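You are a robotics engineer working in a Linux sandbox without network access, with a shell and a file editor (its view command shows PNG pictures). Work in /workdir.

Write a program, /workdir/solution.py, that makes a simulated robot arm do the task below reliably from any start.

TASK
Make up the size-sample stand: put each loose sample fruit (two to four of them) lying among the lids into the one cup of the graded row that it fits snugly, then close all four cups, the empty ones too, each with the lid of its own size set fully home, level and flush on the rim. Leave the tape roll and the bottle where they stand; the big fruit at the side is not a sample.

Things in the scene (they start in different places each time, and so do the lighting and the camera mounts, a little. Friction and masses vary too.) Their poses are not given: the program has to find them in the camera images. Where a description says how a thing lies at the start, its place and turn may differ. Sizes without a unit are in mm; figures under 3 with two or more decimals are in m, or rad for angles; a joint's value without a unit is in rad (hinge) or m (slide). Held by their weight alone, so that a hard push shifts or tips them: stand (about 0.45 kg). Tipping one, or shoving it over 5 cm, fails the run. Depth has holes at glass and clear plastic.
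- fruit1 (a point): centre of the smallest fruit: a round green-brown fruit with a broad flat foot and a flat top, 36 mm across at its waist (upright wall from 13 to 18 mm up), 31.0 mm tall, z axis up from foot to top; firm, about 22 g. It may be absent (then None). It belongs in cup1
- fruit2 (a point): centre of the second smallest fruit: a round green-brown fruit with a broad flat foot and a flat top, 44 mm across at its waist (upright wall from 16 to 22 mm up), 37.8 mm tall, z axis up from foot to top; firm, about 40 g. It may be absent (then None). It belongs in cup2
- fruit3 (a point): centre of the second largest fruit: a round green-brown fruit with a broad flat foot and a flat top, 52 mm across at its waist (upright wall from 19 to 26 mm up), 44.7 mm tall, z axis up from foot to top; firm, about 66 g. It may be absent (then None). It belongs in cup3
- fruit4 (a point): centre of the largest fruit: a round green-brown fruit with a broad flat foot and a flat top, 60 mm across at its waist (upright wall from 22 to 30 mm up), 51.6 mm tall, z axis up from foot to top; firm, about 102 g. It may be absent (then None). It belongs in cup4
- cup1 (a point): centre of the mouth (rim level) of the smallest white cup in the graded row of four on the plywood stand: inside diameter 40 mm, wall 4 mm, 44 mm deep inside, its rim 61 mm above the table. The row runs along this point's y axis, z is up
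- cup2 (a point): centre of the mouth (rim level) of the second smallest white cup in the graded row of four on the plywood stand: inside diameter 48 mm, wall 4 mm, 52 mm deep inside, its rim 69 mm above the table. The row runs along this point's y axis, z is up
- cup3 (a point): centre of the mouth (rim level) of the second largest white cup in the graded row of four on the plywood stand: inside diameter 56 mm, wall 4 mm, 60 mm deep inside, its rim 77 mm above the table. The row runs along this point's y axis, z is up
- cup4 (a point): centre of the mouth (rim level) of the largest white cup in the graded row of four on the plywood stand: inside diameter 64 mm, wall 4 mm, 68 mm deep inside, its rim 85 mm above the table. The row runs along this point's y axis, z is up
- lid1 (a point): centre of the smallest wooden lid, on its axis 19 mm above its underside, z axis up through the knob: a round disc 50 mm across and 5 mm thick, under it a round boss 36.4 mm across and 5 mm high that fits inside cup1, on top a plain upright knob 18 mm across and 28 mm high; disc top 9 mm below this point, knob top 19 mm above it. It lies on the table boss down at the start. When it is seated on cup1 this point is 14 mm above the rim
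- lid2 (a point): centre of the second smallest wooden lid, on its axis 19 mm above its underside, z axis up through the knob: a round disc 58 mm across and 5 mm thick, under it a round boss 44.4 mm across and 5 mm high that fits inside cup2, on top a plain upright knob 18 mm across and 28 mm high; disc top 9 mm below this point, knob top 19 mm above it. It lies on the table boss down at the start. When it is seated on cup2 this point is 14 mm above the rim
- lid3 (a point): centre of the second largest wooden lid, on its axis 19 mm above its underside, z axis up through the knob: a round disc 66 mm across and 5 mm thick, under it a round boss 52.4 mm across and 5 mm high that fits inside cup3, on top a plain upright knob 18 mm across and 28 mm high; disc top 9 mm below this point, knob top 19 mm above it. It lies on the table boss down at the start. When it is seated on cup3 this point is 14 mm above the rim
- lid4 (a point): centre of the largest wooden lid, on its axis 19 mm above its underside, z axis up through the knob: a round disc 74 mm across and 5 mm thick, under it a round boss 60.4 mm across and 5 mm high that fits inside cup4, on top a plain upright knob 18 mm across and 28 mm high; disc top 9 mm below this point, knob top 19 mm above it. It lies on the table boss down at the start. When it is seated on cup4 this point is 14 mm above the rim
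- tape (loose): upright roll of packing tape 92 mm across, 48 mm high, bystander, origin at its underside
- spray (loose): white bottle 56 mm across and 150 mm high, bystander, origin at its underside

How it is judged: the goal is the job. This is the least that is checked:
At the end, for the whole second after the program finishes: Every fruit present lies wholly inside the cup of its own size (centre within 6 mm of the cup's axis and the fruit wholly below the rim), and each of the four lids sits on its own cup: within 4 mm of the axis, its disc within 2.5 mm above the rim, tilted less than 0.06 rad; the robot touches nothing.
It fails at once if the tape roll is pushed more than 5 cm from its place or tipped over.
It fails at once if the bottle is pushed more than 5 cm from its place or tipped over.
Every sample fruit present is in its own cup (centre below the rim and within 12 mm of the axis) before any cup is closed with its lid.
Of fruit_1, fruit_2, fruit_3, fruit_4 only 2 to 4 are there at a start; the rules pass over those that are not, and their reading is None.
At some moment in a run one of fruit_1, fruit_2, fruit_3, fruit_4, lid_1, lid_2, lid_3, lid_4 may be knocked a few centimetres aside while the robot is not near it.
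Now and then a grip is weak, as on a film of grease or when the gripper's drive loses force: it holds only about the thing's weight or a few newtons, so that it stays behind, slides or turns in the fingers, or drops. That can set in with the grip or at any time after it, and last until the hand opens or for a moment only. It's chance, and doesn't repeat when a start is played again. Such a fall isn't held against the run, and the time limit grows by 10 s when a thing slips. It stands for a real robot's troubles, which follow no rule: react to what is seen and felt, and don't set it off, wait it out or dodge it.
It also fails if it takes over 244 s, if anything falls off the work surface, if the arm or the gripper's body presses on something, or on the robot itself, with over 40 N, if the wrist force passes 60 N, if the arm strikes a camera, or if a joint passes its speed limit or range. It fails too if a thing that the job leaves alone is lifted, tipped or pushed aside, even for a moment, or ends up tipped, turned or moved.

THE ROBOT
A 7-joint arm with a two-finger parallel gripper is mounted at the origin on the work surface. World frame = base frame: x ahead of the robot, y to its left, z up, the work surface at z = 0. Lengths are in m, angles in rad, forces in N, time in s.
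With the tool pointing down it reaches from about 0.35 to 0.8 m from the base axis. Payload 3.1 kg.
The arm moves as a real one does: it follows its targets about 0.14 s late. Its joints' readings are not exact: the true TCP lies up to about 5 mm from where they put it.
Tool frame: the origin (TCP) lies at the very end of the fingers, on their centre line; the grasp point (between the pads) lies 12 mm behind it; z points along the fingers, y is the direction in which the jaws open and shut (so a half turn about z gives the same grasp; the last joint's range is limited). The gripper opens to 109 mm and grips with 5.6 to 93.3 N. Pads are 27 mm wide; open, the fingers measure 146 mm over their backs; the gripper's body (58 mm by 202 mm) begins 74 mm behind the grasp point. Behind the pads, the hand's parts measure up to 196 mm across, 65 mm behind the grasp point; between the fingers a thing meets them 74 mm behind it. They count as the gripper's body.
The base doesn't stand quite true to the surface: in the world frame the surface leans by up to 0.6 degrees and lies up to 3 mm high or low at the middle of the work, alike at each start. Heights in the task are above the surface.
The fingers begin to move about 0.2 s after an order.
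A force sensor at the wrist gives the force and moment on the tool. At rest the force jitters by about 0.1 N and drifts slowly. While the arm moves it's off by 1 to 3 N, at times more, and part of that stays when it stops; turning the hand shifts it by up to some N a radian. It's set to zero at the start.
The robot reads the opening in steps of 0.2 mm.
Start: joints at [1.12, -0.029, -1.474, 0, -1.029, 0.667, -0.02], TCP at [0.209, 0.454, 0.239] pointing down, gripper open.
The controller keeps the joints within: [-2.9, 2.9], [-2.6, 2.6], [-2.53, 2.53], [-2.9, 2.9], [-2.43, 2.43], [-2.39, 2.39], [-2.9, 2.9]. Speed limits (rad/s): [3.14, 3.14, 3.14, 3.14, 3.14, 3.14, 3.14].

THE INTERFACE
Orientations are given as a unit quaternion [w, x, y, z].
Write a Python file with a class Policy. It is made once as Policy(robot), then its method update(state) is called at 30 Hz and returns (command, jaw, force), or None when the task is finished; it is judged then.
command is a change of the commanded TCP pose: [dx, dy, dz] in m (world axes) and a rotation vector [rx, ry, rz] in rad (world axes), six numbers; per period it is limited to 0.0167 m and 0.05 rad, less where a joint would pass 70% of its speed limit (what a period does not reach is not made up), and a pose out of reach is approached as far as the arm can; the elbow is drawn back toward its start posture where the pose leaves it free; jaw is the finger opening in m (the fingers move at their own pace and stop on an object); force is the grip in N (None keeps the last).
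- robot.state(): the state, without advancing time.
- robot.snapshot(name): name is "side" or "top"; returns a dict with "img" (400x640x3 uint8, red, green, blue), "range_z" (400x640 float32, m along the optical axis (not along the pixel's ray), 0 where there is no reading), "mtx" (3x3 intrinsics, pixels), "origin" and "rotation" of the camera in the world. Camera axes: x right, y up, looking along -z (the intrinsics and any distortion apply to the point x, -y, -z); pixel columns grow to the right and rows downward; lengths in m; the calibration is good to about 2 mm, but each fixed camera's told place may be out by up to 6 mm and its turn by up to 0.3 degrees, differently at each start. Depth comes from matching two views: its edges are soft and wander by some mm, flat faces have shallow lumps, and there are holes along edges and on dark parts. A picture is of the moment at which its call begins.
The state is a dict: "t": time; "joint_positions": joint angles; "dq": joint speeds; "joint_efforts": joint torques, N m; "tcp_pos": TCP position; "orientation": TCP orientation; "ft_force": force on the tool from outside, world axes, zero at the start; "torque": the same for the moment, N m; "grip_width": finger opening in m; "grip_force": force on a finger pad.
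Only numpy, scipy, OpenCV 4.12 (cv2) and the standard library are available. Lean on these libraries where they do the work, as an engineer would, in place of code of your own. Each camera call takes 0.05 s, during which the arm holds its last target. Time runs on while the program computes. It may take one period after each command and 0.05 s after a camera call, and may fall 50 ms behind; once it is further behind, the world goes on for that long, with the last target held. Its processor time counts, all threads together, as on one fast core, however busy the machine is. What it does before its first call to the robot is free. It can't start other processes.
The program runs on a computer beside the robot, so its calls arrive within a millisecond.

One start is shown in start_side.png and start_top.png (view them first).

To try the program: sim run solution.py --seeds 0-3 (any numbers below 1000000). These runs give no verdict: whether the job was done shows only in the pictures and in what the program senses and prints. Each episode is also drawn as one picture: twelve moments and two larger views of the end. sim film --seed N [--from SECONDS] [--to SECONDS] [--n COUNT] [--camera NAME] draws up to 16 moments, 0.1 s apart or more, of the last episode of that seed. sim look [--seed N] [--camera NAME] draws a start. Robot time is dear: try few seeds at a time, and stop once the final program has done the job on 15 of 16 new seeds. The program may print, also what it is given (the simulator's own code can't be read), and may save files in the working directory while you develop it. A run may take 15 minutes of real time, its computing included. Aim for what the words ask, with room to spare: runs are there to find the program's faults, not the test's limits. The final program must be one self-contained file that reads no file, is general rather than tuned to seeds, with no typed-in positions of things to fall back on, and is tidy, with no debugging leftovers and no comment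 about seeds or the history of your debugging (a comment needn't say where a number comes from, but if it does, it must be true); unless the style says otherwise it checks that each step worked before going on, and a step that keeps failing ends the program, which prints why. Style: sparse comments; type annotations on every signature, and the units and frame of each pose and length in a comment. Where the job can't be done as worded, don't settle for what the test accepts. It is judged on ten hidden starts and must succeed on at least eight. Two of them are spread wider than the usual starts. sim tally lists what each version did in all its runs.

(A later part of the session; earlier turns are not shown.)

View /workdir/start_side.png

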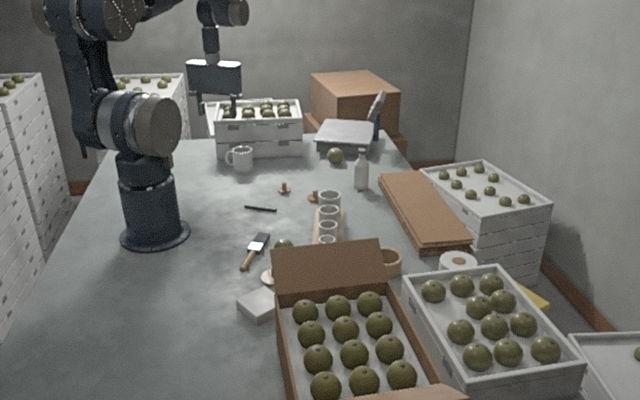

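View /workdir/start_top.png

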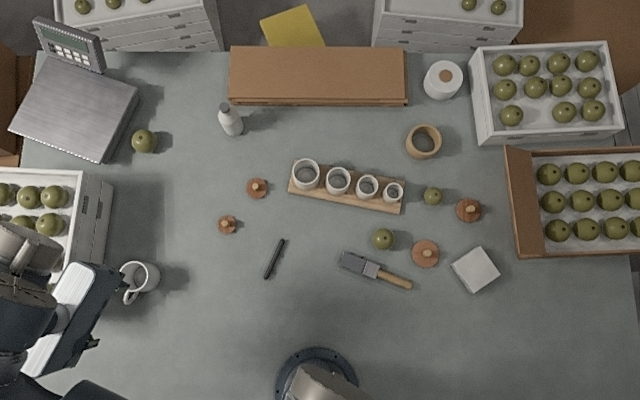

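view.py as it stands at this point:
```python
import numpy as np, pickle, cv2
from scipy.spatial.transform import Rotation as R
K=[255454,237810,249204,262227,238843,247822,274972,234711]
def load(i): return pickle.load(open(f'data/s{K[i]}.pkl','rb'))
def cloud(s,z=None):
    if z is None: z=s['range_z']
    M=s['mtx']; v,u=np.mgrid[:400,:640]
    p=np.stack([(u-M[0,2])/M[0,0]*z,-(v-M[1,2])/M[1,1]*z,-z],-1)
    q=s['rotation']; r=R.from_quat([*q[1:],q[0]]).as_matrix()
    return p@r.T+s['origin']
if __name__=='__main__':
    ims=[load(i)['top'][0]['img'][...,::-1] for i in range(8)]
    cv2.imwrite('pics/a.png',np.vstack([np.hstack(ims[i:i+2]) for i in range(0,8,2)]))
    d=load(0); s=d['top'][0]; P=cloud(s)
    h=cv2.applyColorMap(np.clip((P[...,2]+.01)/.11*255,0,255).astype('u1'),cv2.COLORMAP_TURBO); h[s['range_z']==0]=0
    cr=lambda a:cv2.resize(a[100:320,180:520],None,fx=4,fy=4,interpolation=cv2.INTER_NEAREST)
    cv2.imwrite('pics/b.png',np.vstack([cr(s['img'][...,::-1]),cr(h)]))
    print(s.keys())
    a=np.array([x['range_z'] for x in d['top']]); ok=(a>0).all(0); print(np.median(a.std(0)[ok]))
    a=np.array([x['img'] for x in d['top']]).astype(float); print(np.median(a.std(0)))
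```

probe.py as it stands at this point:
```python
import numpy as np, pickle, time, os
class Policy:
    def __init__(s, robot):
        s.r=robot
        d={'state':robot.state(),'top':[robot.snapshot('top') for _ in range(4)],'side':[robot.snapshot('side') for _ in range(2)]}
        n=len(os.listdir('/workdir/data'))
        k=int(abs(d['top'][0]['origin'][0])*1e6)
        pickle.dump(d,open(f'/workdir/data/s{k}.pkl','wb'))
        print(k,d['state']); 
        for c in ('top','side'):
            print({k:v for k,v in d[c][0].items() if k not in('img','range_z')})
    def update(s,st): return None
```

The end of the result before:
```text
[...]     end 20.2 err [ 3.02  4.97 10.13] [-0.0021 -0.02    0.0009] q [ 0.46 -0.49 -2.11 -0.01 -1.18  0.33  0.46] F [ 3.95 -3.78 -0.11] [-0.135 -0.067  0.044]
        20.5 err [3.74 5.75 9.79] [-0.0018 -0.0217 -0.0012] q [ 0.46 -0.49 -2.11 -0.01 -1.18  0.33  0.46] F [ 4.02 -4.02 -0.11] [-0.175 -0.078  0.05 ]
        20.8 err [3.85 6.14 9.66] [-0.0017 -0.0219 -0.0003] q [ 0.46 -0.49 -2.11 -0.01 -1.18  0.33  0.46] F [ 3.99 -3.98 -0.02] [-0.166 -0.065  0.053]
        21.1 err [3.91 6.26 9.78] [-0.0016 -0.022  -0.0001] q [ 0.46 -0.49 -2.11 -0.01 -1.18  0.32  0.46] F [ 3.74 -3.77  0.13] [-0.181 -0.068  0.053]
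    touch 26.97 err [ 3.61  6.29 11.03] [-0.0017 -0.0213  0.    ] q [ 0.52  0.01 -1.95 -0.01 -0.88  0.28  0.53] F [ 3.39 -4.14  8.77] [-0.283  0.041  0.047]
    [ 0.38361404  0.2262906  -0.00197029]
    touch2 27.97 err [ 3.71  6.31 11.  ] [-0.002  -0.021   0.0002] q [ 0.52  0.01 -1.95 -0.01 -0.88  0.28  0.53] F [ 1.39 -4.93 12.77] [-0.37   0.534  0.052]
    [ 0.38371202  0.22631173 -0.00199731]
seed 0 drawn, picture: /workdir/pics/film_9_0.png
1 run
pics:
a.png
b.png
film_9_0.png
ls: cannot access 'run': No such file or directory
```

```bash
cd /workdir; cat > v2.py <<'E'
from view import *
log,sn=pickle.load(open('data/p2.pkl','rb'))
cv2.imwrite('pics/a.png',np.vstack([np.hstack([s[1]['img'],s[2]['img']]) for s in sn[:4]])[...,::-1])
cv2.imwrite('pics/b.png',np.vstack([np.hstack([s[1]['img'],s[2]['img']]) for s in sn[4:]])[...,::-1])
np.set_printoptions(suppress=True,precision=2,linewidth=150)
for st,p,q in log[40:110:4]+log[-110:-25:2]: print(round(st['t'],2),(st['tcp_pos']-p)*1e3,st['tcp_pos'][2].round(4),st['ft_force'],st['torque'],st['grip_width'])
print([ (round(s['t'],2),s['grip_width']) for s,_,_ in log if 21<s['t']<22.6])
E
python3 v2.py
```

View /workdir/pics/a.png

View /workdir/pics/b.png

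View /workdir/pics/film_9_0.png

```text
1.33 [-0.1  -0.17 -0.2 ] 0.2285 [-0.18 -0.06 -0.43] [-0.02  0.02 -0.01] 0.109051
1.47 [-0.09 -0.14 -0.17] 0.2286 [-0.1   0.01 -0.3 ] [-0.01  0.01  0.  ] 0.109051
1.6 [-0.35  0.11 -0.3 ] 0.2285 [-0.14  0.08 -0.64] [-0.02  0.01  0.01] 0.109051
1.73 [-2.81  2.69 -1.16] 0.2288 [-0.53  0.08 -1.29] [-0.01  0.06 -0.  ] 0.109051
1.87 [-5.03  9.84  1.76] 0.2345 [-0.22  0.55 -0.18] [0.05 0.06 0.01] 0.109051
2.0 [-7.43 15.66  3.93] 0.2413 [-0.32  0.02 -0.25] [-0.    0.07  0.01] 0.109051
2.13 [-9.51 19.84  4.34] 0.2478 [-0.08  0.33  0.14] [-0.01  0.03 -0.  ] 0.109051
2.27 [-10.88  21.48   3.61] 0.2538 [0.52 0.12 0.13] [-0.05  0.04  0.  ] 0.109051
2.4 [-10.17  21.89   3.98] 0.2609 [ 1.33 -0.33 -0.7 ] [-0.06 -0.02  0.01] 0.109051
2.53 [-8.06 19.72  5.08] 0.2677 [ 0.23 -1.09  0.24] [-0.1  -0.03  0.01] 0.109051
2.67 [-4.8  15.91  6.33] 0.2732 [ 2.25 -1.21  0.05] [-0.13 -0.04  0.  ] 0.109051
2.8 [-1.72 11.31  6.86] 0.2761 [ 2.88 -1.59 -0.77] [-0.14 -0.04  0.01] 0.109051
2.93 [1.79 8.17 8.65] 0.2786 [ 2.77 -1.33  0.01] [-0.14 -0.07  0.01] 0.109051
3.07 [3.02 6.73 9.43] 0.2794 [ 2.4  -1.25 -0.1 ] [-0.11 -0.05  0.02] 0.109051
3.2 [ 0.23  8.71 10.2 ] 0.2794 [ 1.92 -1.15 -0.16] [-0.08  0.    0.02] 0.109051
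3.33 [-6.17 13.17 12.65] 0.2794 [ 1.8  -0.86 -0.43] [-0.04  0.04  0.01] 0.109051
3.47 [-13.18  18.93  15.61] 0.278 [ 1.51 -0.44  0.27] [-0.02  0.03  0.02] 0.109051
3.6 [-19.89  23.6   16.38] 0.2726 [ 1.28 -1.02 -0.98] [-0.09  0.05  0.02] 0.109051
25.33 [ 3.66  6.23 10.93] 0.0126 [ 3.7  -3.7  -0.09] [-0.18 -0.08  0.04] 0.03006
25.4 [ 3.66  6.23 10.93] 0.012 [ 3.87 -3.91 -0.04] [-0.18 -0.08  0.05] 0.03006
25.47 [ 3.65  6.23 10.93] 0.0114 [ 4.01 -3.71 -0.03] [-0.17 -0.07  0.04] 0.03006
25.53 [ 3.65  6.24 10.93] 0.0108 [ 3.75 -3.77  0.25] [-0.16 -0.07  0.05] 0.03006
25.6 [ 3.65  6.24 10.93] 0.0102 [ 3.9  -4.09  0.  ] [-0.18 -0.06  0.03] 0.03006
25.67 [ 3.65  6.24 10.93] 0.0096 [ 3.87 -3.84  0.1 ] [-0.17 -0.08  0.05] 0.03006
25.73 [ 3.65  6.24 10.93] 0.009 [ 3.64 -3.78  0.43] [-0.18 -0.07  0.05] 0.03006
25.8 [ 3.65  6.25 10.93] 0.0084 [ 3.53 -3.88  0.02] [-0.17 -0.07  0.05] 0.03006
25.87 [ 3.64  6.25 10.93] 0.0078 [ 3.78 -3.8   0.09] [-0.16 -0.06  0.04] 0.03006
25.93 [ 3.64  6.25 10.93] 0.0072 [ 4.   -4.02  0.21] [-0.17 -0.08  0.05] 0.03006
26.0 [ 3.64  6.25 10.93] 0.0066 [ 3.89 -3.75  0.03] [-0.17 -0.06  0.04] 0.03006
26.07 [ 3.64  6.26 10.93] 0.006 [ 3.85 -3.96  0.37] [-0.18 -0.08  0.05] 0.03006
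26.13 [ 3.64  6.26 10.93] 0.0054 [ 3.79 -3.86 -0.19] [-0.16 -0.07  0.05] 0.03006
26.2 [ 3.63  6.26 10.93] 0.0048 [ 3.57 -4.01 -0.18] [-0.18 -0.07  0.04] 0.03006
26.27 [ 3.63  6.26 10.93] 0.0042 [ 3.78 -3.91 -0.04] [-0.17 -0.07  0.04] 0.03006
26.33 [ 3.63  6.27 10.93] 0.0036 [ 3.99 -3.92  0.07] [-0.17 -0.06  0.04] 0.03006
26.4 [ 3.63  6.27 10.93] 0.003 [ 3.88 -3.94  0.04] [-0.18 -0.07  0.05] 0.03006
26.47 [ 3.63  6.27 10.93] 0.0024 [ 4.07 -3.88  0.12] [-0.17 -0.08  0.05] 0.03006
26.53 [ 3.63  6.28 10.93] 0.0018 [ 3.95 -3.79 -0.12] [-0.18 -0.07  0.05] 0.03006
26.6 [ 3.62  6.28 10.93] 0.0012 [ 3.6  -3.88  0.06] [-0.18 -0.07  0.05] 0.03006
26.67 [ 3.62  6.28 10.93] 0.0006 [ 3.9  -3.68 -0.06] [-0.18 -0.07  0.04] 0.03006
26.73 [ 3.62  6.28 10.93] 0.0 [ 3.79 -3.92 -0.04] [-0.17 -0.07  0.04] 0.03006
26.8 [ 3.62  6.28 10.93] -0.0006 [ 3.71 -4.06 -0.09] [-0.18 -0.09  0.04] 0.03006
26.87 [ 3.62  6.29 10.93] -0.0012 [ 3.48 -3.89 -0.1 ] [-0.18 -0.06  0.03] 0.03006
26.93 [ 3.61  6.29 10.93] -0.0018 [ 4.03 -3.62 -0.16] [-0.18 -0.07  0.04] 0.03006
27.0 [ 3.73  6.32 11.06] -0.0019 [ 3.37 -3.89  3.53] [-0.32  0.29  0.06] 0.03006
27.07 [ 3.71  6.31 11.01] -0.002 [ 1.98 -4.77 12.97] [-0.35  0.43  0.05] 0.03006
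27.13 [ 3.71  6.31 11.  ] -0.002 [ 1.64 -4.91 13.22] [-0.36  0.5   0.06] 0.03006
27.2 [ 3.71  6.31 11.01] -0.002 [ 1.36 -4.97 11.74] [-0.35  0.55  0.06] 0.03006
27.27 [ 3.71  6.32 11.  ] -0.002 [ 1.52 -4.72 13.87] [-0.37  0.52  0.06] 0.03006
27.33 [ 3.71  6.31 11.  ] -0.002 [ 1.5  -4.7  12.77] [-0.36  0.53  0.05] 0.03006
27.4 [ 3.71  6.31 11.  ] -0.002 [ 1.64 -4.92 12.81] [-0.36  0.52  0.06] 0.03006
27.47 [ 3.71  6.31 11.  ] -0.002 [ 1.52 -4.82 13.14] [-0.36  0.53  0.06] 0.03006
27.53 [ 3.71  6.31 11.  ] -0.002 [ 1.6  -4.74 12.97] [-0.37  0.53  0.06] 0.03006
27.6 [ 3.71  6.31 11.  ] -0.002 [ 1.6  -4.98 12.99] [-0.36  0.52  0.07] 0.03006
27.67 [ 3.71  6.31 11.  ] -0.002 [ 1.4  -4.85 13.01] [-0.36  0.53  0.06] 0.03006
27.73 [ 3.71  6.31 11.  ] -0.002 [ 1.56 -4.7  12.97] [-0.37  0.54  0.06] 0.03006
27.8 [ 3.71  6.31 11.  ] -0.002 [ 1.62 -4.78 13.03] [-0.36  0.54  0.06] 0.03006
27.87 [ 3.71  6.31 11.  ] -0.002 [ 1.48 -4.98 13.01] [-0.37  0.53  0.05] 0.03006
27.93 [ 3.71  6.31 11.  ] -0.002 [ 1.38 -4.9  13.16] [-0.37  0.52  0.06] 0.03006
28.0 [ 3.71  6.31 10.96] -0.002 [ 1.57 -4.78 12.99] [-0.36  0.54  0.06] 0.03006
28.07 [ 3.71  6.31 10.03] -0.002 [ 1.68 -5.   12.82] [-0.37  0.53  0.06] 0.03006
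28.13 [3.71 6.31 6.99] -0.002 [ 1.42 -4.71 12.97] [-0.36  0.54  0.06] 0.03006
[(21.03, 0.109051), (21.07, 0.109051), (21.1, 0.109051), (21.23, 0.109051), (21.27, 0.109051), (21.3, 0.109051), (21.33, 0.109051), (21.37, 0.109051), (21.4, 0.109051), (21.43, 0.106713), (21.47, 0.10220399999999999), (21.5, 0.096526), (21.53, 0.090347), (21.57, 0.08383399999999999), (21.6, 0.077321), (21.63, 0.070641), (21.67, 0.063961), (21.7, 0.057114), (21.73, 0.050434), (21.77, 0.043754), (21.8, 0.037240999999999996), (21.83, 0.033567), (21.87, 0.03173), (21.9, 0.030895), (21.93, 0.030393999999999997), (21.97, 0.030227), (22.0, 0.03006), (22.03, 0.03006), (22.07, 0.03006), (22.1, 0.03006), (22.13, 0.03006), (22.17, 0.03006), (22.2, 0.03006), (22.23, 0.03006), (22.27, 0.03006), (22.3, 0.03006), (22.33, 0.03006), (22.37, 0.03006), (22.4, 0.03006), (22.43, 0.03006), (22.47, 0.03006), (22.5, 0.03006), (22.53, 0.03006), (22.57, 0.03006)]
```

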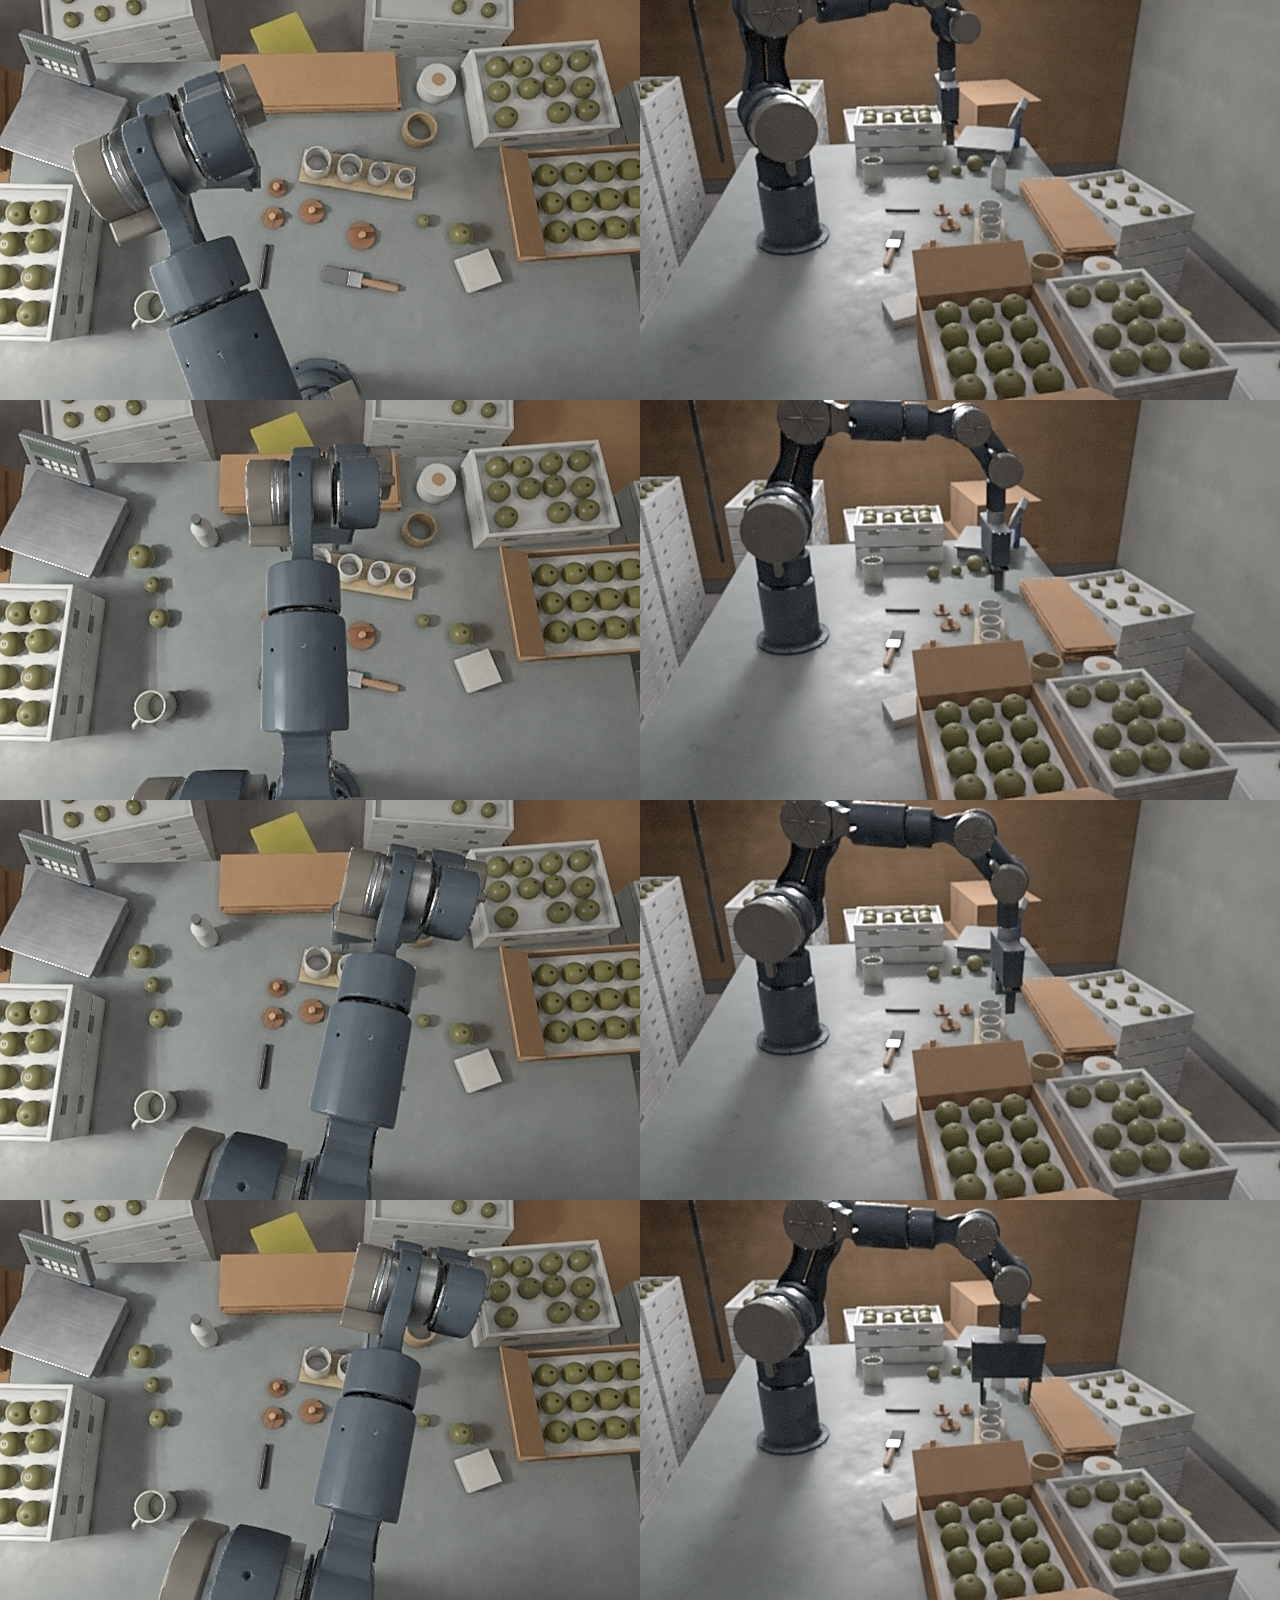

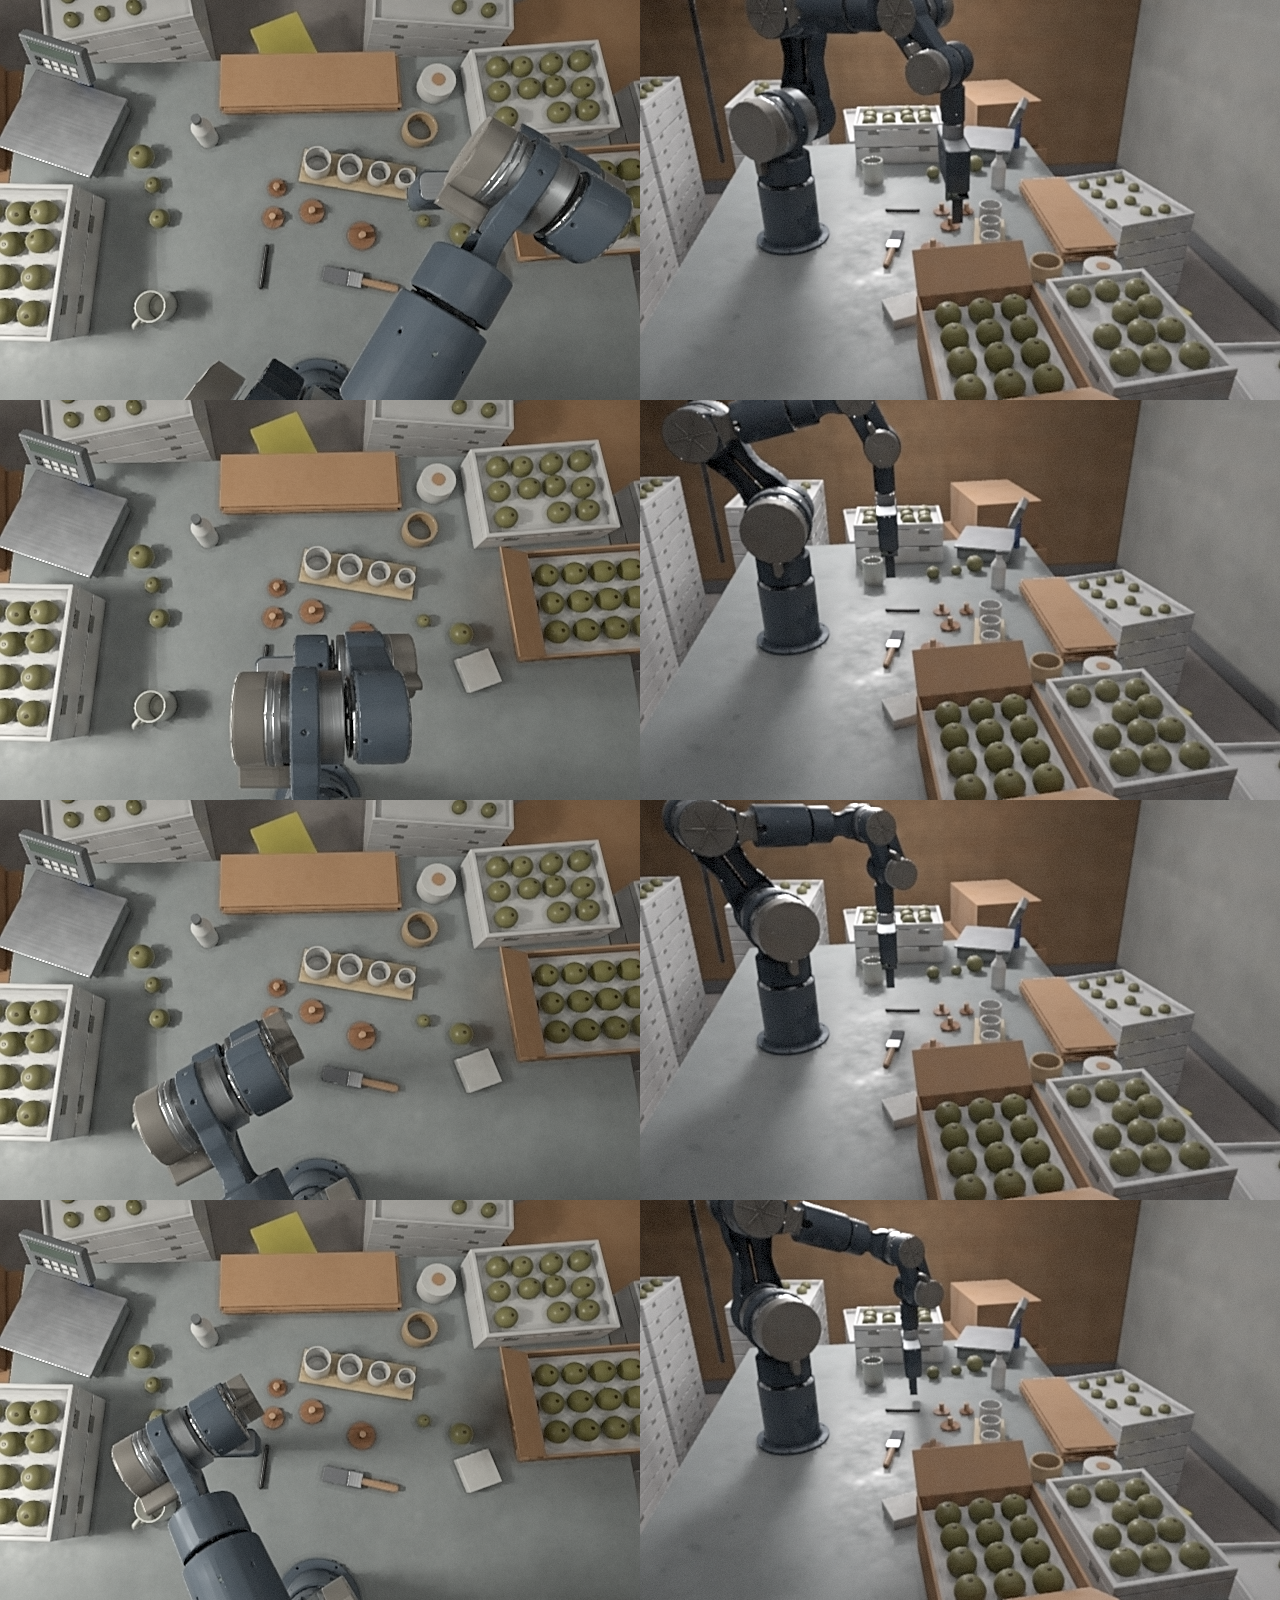

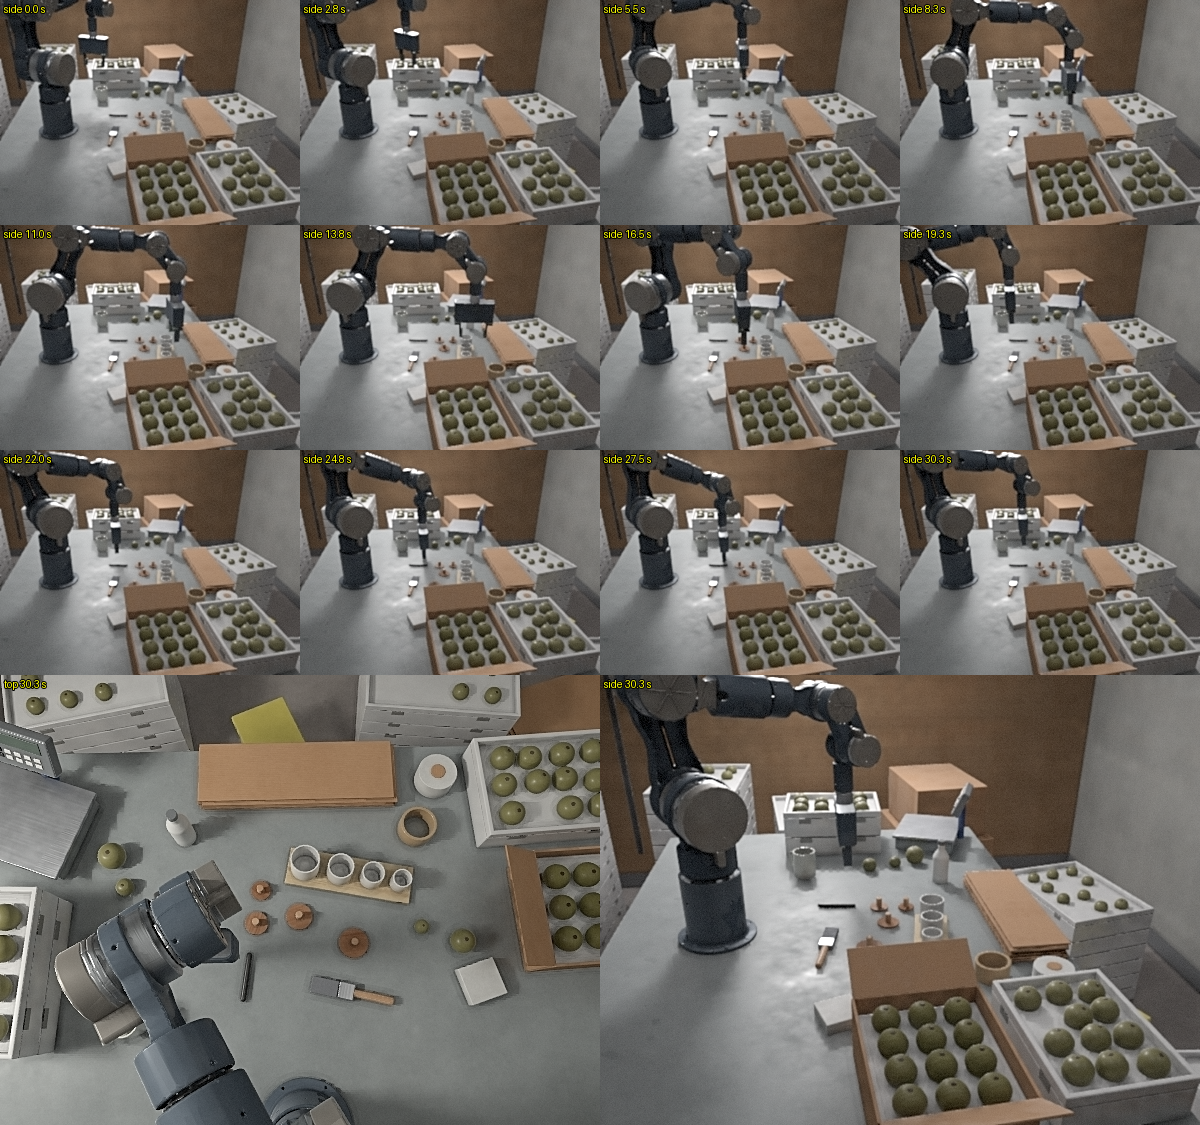

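```bash
cd /workdir; sed -i 's/print(k,d\[.state.\]); /print("KEY",k)/; /for c in/d; /print({k/d' probe.py; sim run probe.py --seeds 8-23 | grep KEY | awk '{printf "%s,",$2}' > keys.txt; sed -i "s/234711\]/234711,$(cat keys.txt)]/" view.py; cat > v3.py <<'E'
from view import *
ims=[load(i)['top'][0]['img'][60:340,60:600,::-1] for i in range(8,24)]+[np.zeros((280,540,3),'u1')]*2
cv2.imwrite('pics/a.png',np.vstack([np.hstack(ims[i:i+3]) for i in range(0,18,3)]))
for i in range(24):
    d=load(i); a=np.array([x['range_z'] for x in d['top']]); z=np.median(a,0); P=cloud(d['top'][0],z)
    p=P[(P[...,0]>.15)&(P[...,0]<.75)&(abs(P[...,1])<.42)&(abs(P[...,2])<.02)]
    A=np.c_[p[:,0]-.5,p[:,1],np.ones(len(p))]; k=np.ones(len(p),bool)
    for t in (.008,.005,.004,.004): c=np.linalg.lstsq(A[k],p[k,2],rcond=None)[0]; k=abs(A@c-p[:,2])<t
    print(i,(c*1e3).round(1),(A@c-p[:,2])[k].std().round(4))
    if i==5:
        H=np.zeros((450,600)); q=P[z>0]; r=((.9-q[:,0])/.002).astype(int); cc=((.6-q[:,1])/.002).astype(int); ok=(r>=0)&(r<450)&(cc>=0)&(cc<600)
        np.maximum.at(H,(r[ok],cc[ok]),q[ok,2]); H=cv2.dilate(H,np.ones((2,2)))
        h=cv2.applyColorMap(np.clip(H/.25*255,0,255).astype('u1'),cv2.COLORMAP_TURBO); cv2.imwrite('pics/b.png',cv2.resize(h,None,fx=2,fy=2))
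        print('carton', [ (round(.6-j*.002,3),H[220,j].round(3)) for j in range(480,540,3)])
        print('crate', [ (round(.6-j*.002,3),H[250,j].round(3)) for j in range(20,80,3)])
E
python3 v3.py
```

View /workdir/pics/a.png

View /workdir/pics/b.png

```text
0 [ 5.4 -0.9  2.1] 0.0017
1 [ 5.9  3.8 -2.4] 0.0018
2 [ 9.3 -1.5  0.8] 0.0018
3 [ 6.3 -4.9  3.7] 0.0018
4 [ 5.9 -2.1 -6. ] 0.0018
5 [ 6.4 -1.6  1. ] 0.0018
carton [(-0.36, np.float64(0.607)), (-0.366, np.float64(0.004)), (-0.372, np.float64(0.006)), (-0.378, np.float64(0.005)), (-0.384, np.float64(0.004)), (-0.39, np.float64(0.003)), (-0.396, np.float64(0.0)), (-0.402, np.float64(0.004)), (-0.408, np.float64(0.004)), (-0.414, np.float64(0.003)), (-0.42, np.float64(0.002)), (-0.426, np.float64(0.003)), (-0.432, np.float64(0.003)), (-0.438, np.float64(0.001)), (-0.444, np.float64(0.001)), (-0.45, np.float64(0.039)), (-0.456, np.float64(0.195)), (-0.462, np.float64(0.194)), (-0.468, np.float64(0.192)), (-0.474, np.float64(0.189))]
crate [(0.56, np.float64(0.001)), (0.554, np.float64(0.001)), (0.548, np.float64(0.001)), (0.542, np.float64(0.0)), (0.536, np.float64(0.0)), (0.53, np.float64(0.001)), (0.524, np.float64(0.002)), (0.518, np.float64(0.0)), (0.512, np.float64(0.0)), (0.506, np.float64(0.0)), (0.5, np.float64(0.0)), (0.494, np.float64(0.0)), (0.488, np.float64(0.001)), (0.482, np.float64(0.0)), (0.476, np.float64(0.0)), (0.47, np.float64(0.0)), (0.464, np.float64(0.0)), (0.458, np.float64(0.0)), (0.452, np.float64(0.0)), (0.446, np.float64(0.0))]
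6 [ 8.4 -6.2  6. ] 0.0018
7 [ 9.9 -2.8 -0.3] 0.0017
8 [ 7.4 -1.3  1.8] 0.0018
9 [ 7.  -1.7  1. ] 0.0018
10 [6.9 1.6 5.9] 0.0018
11 [ 2.5 -2.4 -0.4] 0.0018
12 [10.1  1.8  2.4] 0.0017
13 [10.4 -1.3  3.6] 0.0018
14 [ 6.  -2.6  4.8] 0.0018
15 [2.9 0.4 8.5] 0.0018
16 [ 7.2 -5.2  0.5] 0.0018
17 [ 4.6  0.1 -0.6] 0.0018
18 [7.  2.1 0.2] 0.0018
19 [7.4 0.3 0.5] 0.0018
20 [ 4.7 -6.9  4.7] 0.0018
21 [10.5  2.8  3. ] 0.0018
22 [ 8.7 -0.4  0.2] 0.0017
23 [ 6.5 -2.   1.3] 0.0018
```

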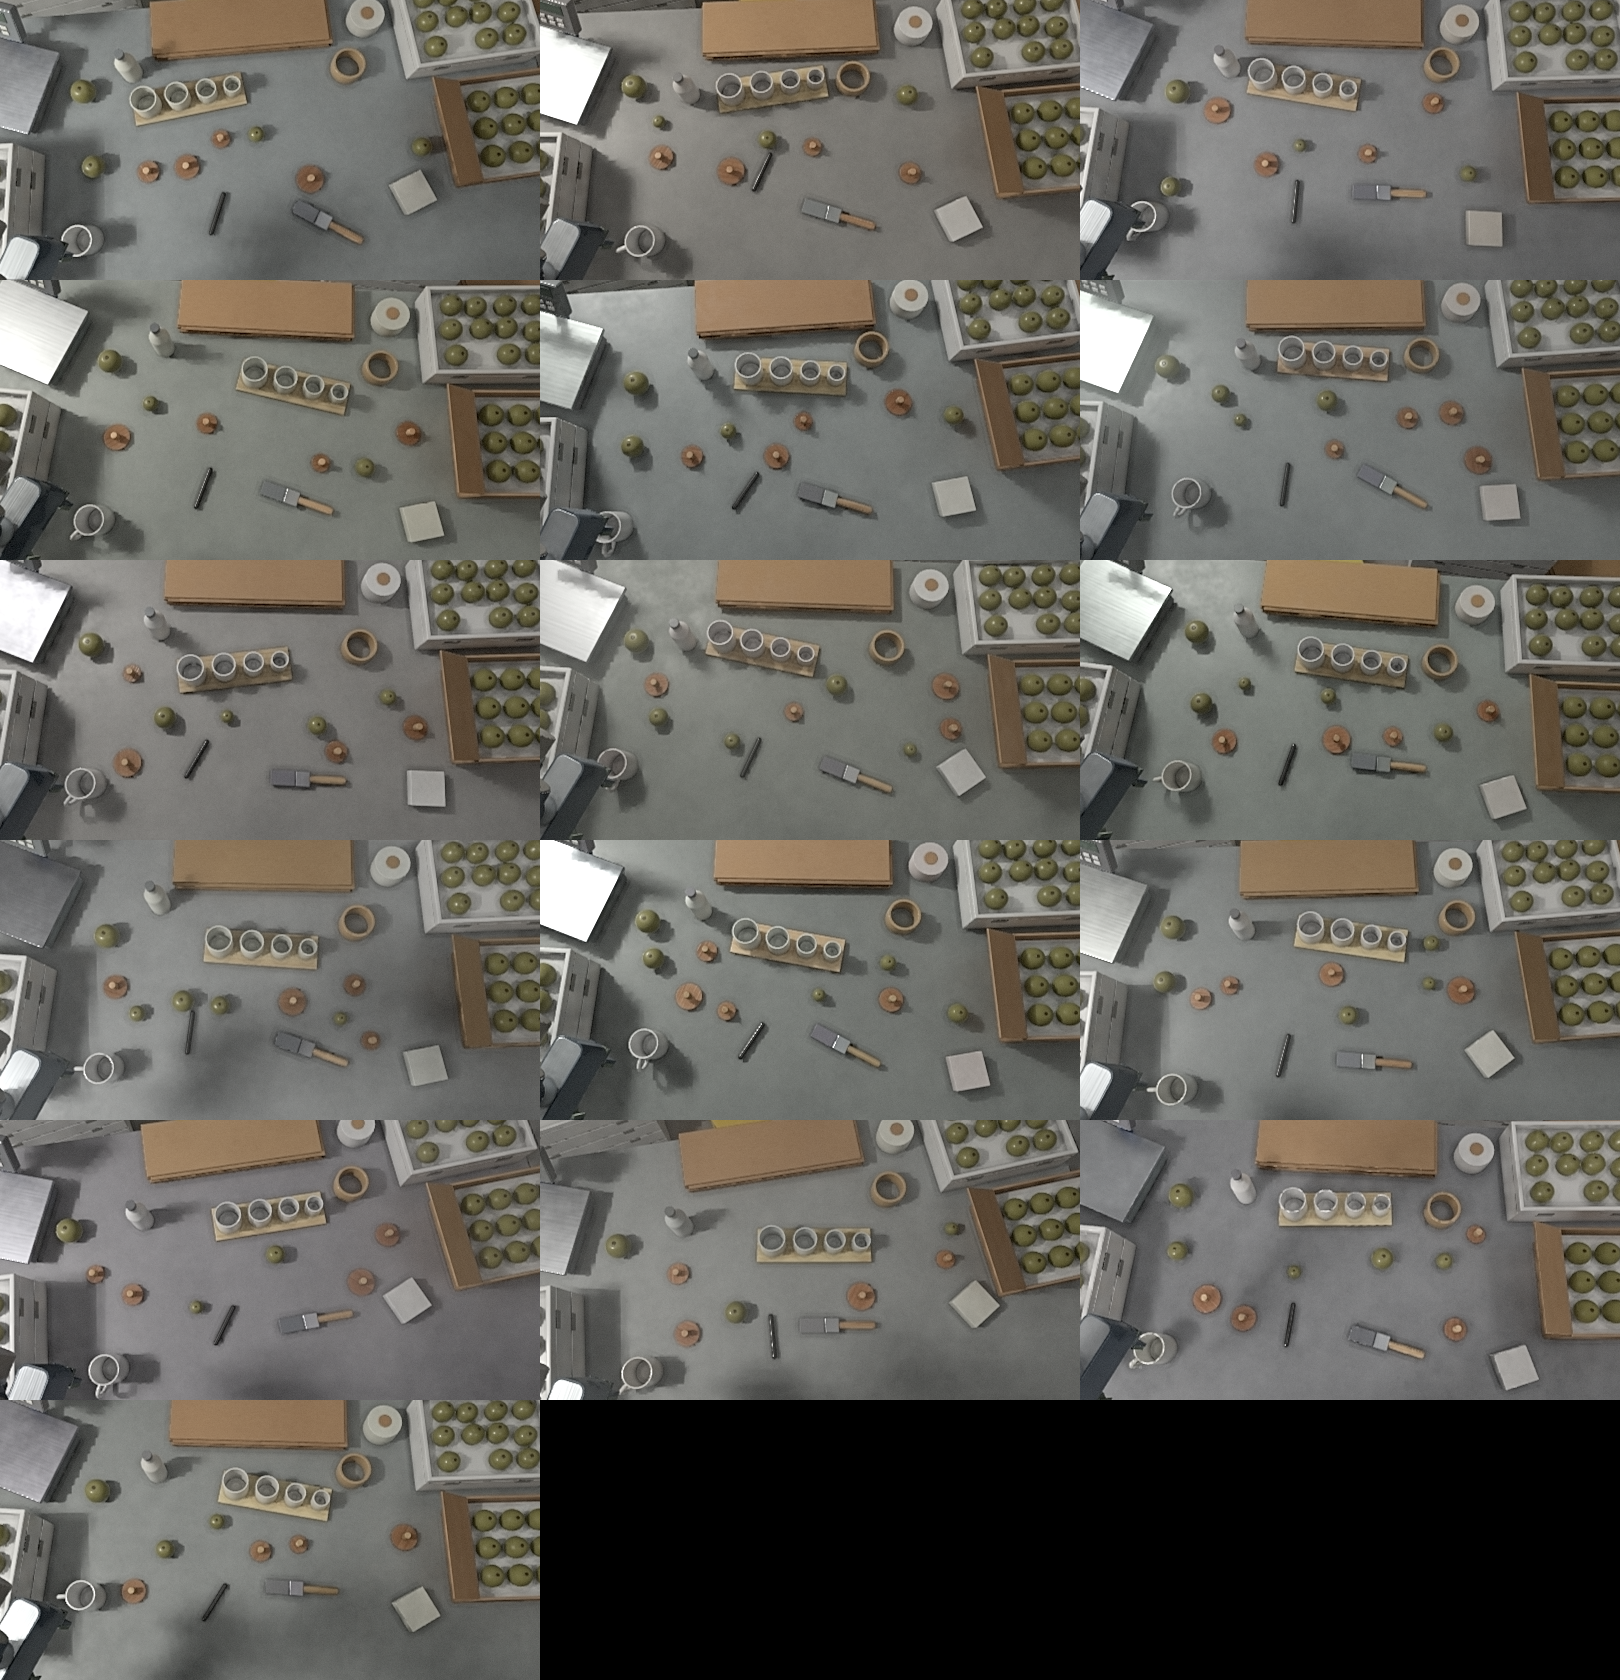

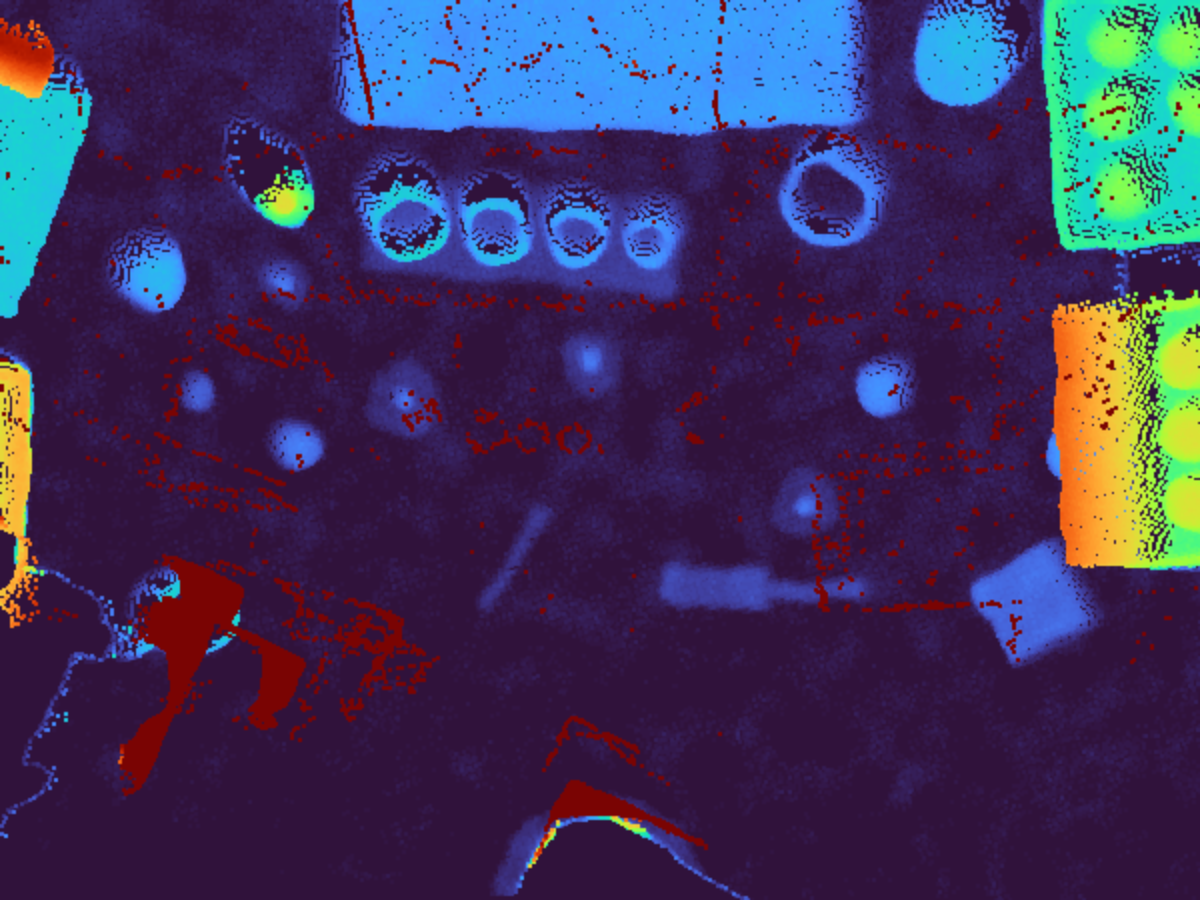

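```bash
cd /workdir; cat > v4.py <<'E'
from view import *
rows=[];ch=[]
for i,(u,v) in [(14,(193,172)),(13,(145,147)),(6,(310,165)),(5,(490,205))]:
    d=load(i); im=np.mean([x['img'] for x in d['top']],0)
    u=max(u,80); c=im[v-35:v+35,u-60:u+110]
    t=np.median(im[250:330,200:440].reshape(-1,3),0); w=c/t*t.mean(); print(t)
    g=lambda a:np.repeat(np.clip(a,0,255)[...,None],3,2)
    rows.append(np.hstack([c,g((w[...,0]-w[...,1])*4+60),g((w[...,1]-w[...,2])*4+60)]))
cv2.imwrite('pics/a.png',cv2.resize(np.vstack(rows)[...,::-1].astype('u1'),None,fx=3.5,fy=3.5,interpolation=cv2.INTER_NEAREST))
rows=[]
for i,(u,v) in [(6,(350,165)),(1,(280,145)),(17,(320,165)),(22,(315,145))]:
    d=load(i); im=np.mean([x['img'] for x in d['top']],0); rows.append(im[v-30:v+30,u-70:u+70])
cv2.imwrite('pics/b.png',cv2.resize(np.vstack([np.hstack(rows[:2]),np.hstack(rows[2:])])[...,::-1].astype('u1'),None,fx=6,fy=6,interpolation=cv2.INTER_CUBIC))
E
python3 v4.py
```

View /workdir/pics/a.png

View /workdir/pics/b.png

```text
[117.25 115.5  112.25]
[113.75 117.25 115.25]
[122.5  124.5  120.25]
[113.5 114.5 114. ]
```

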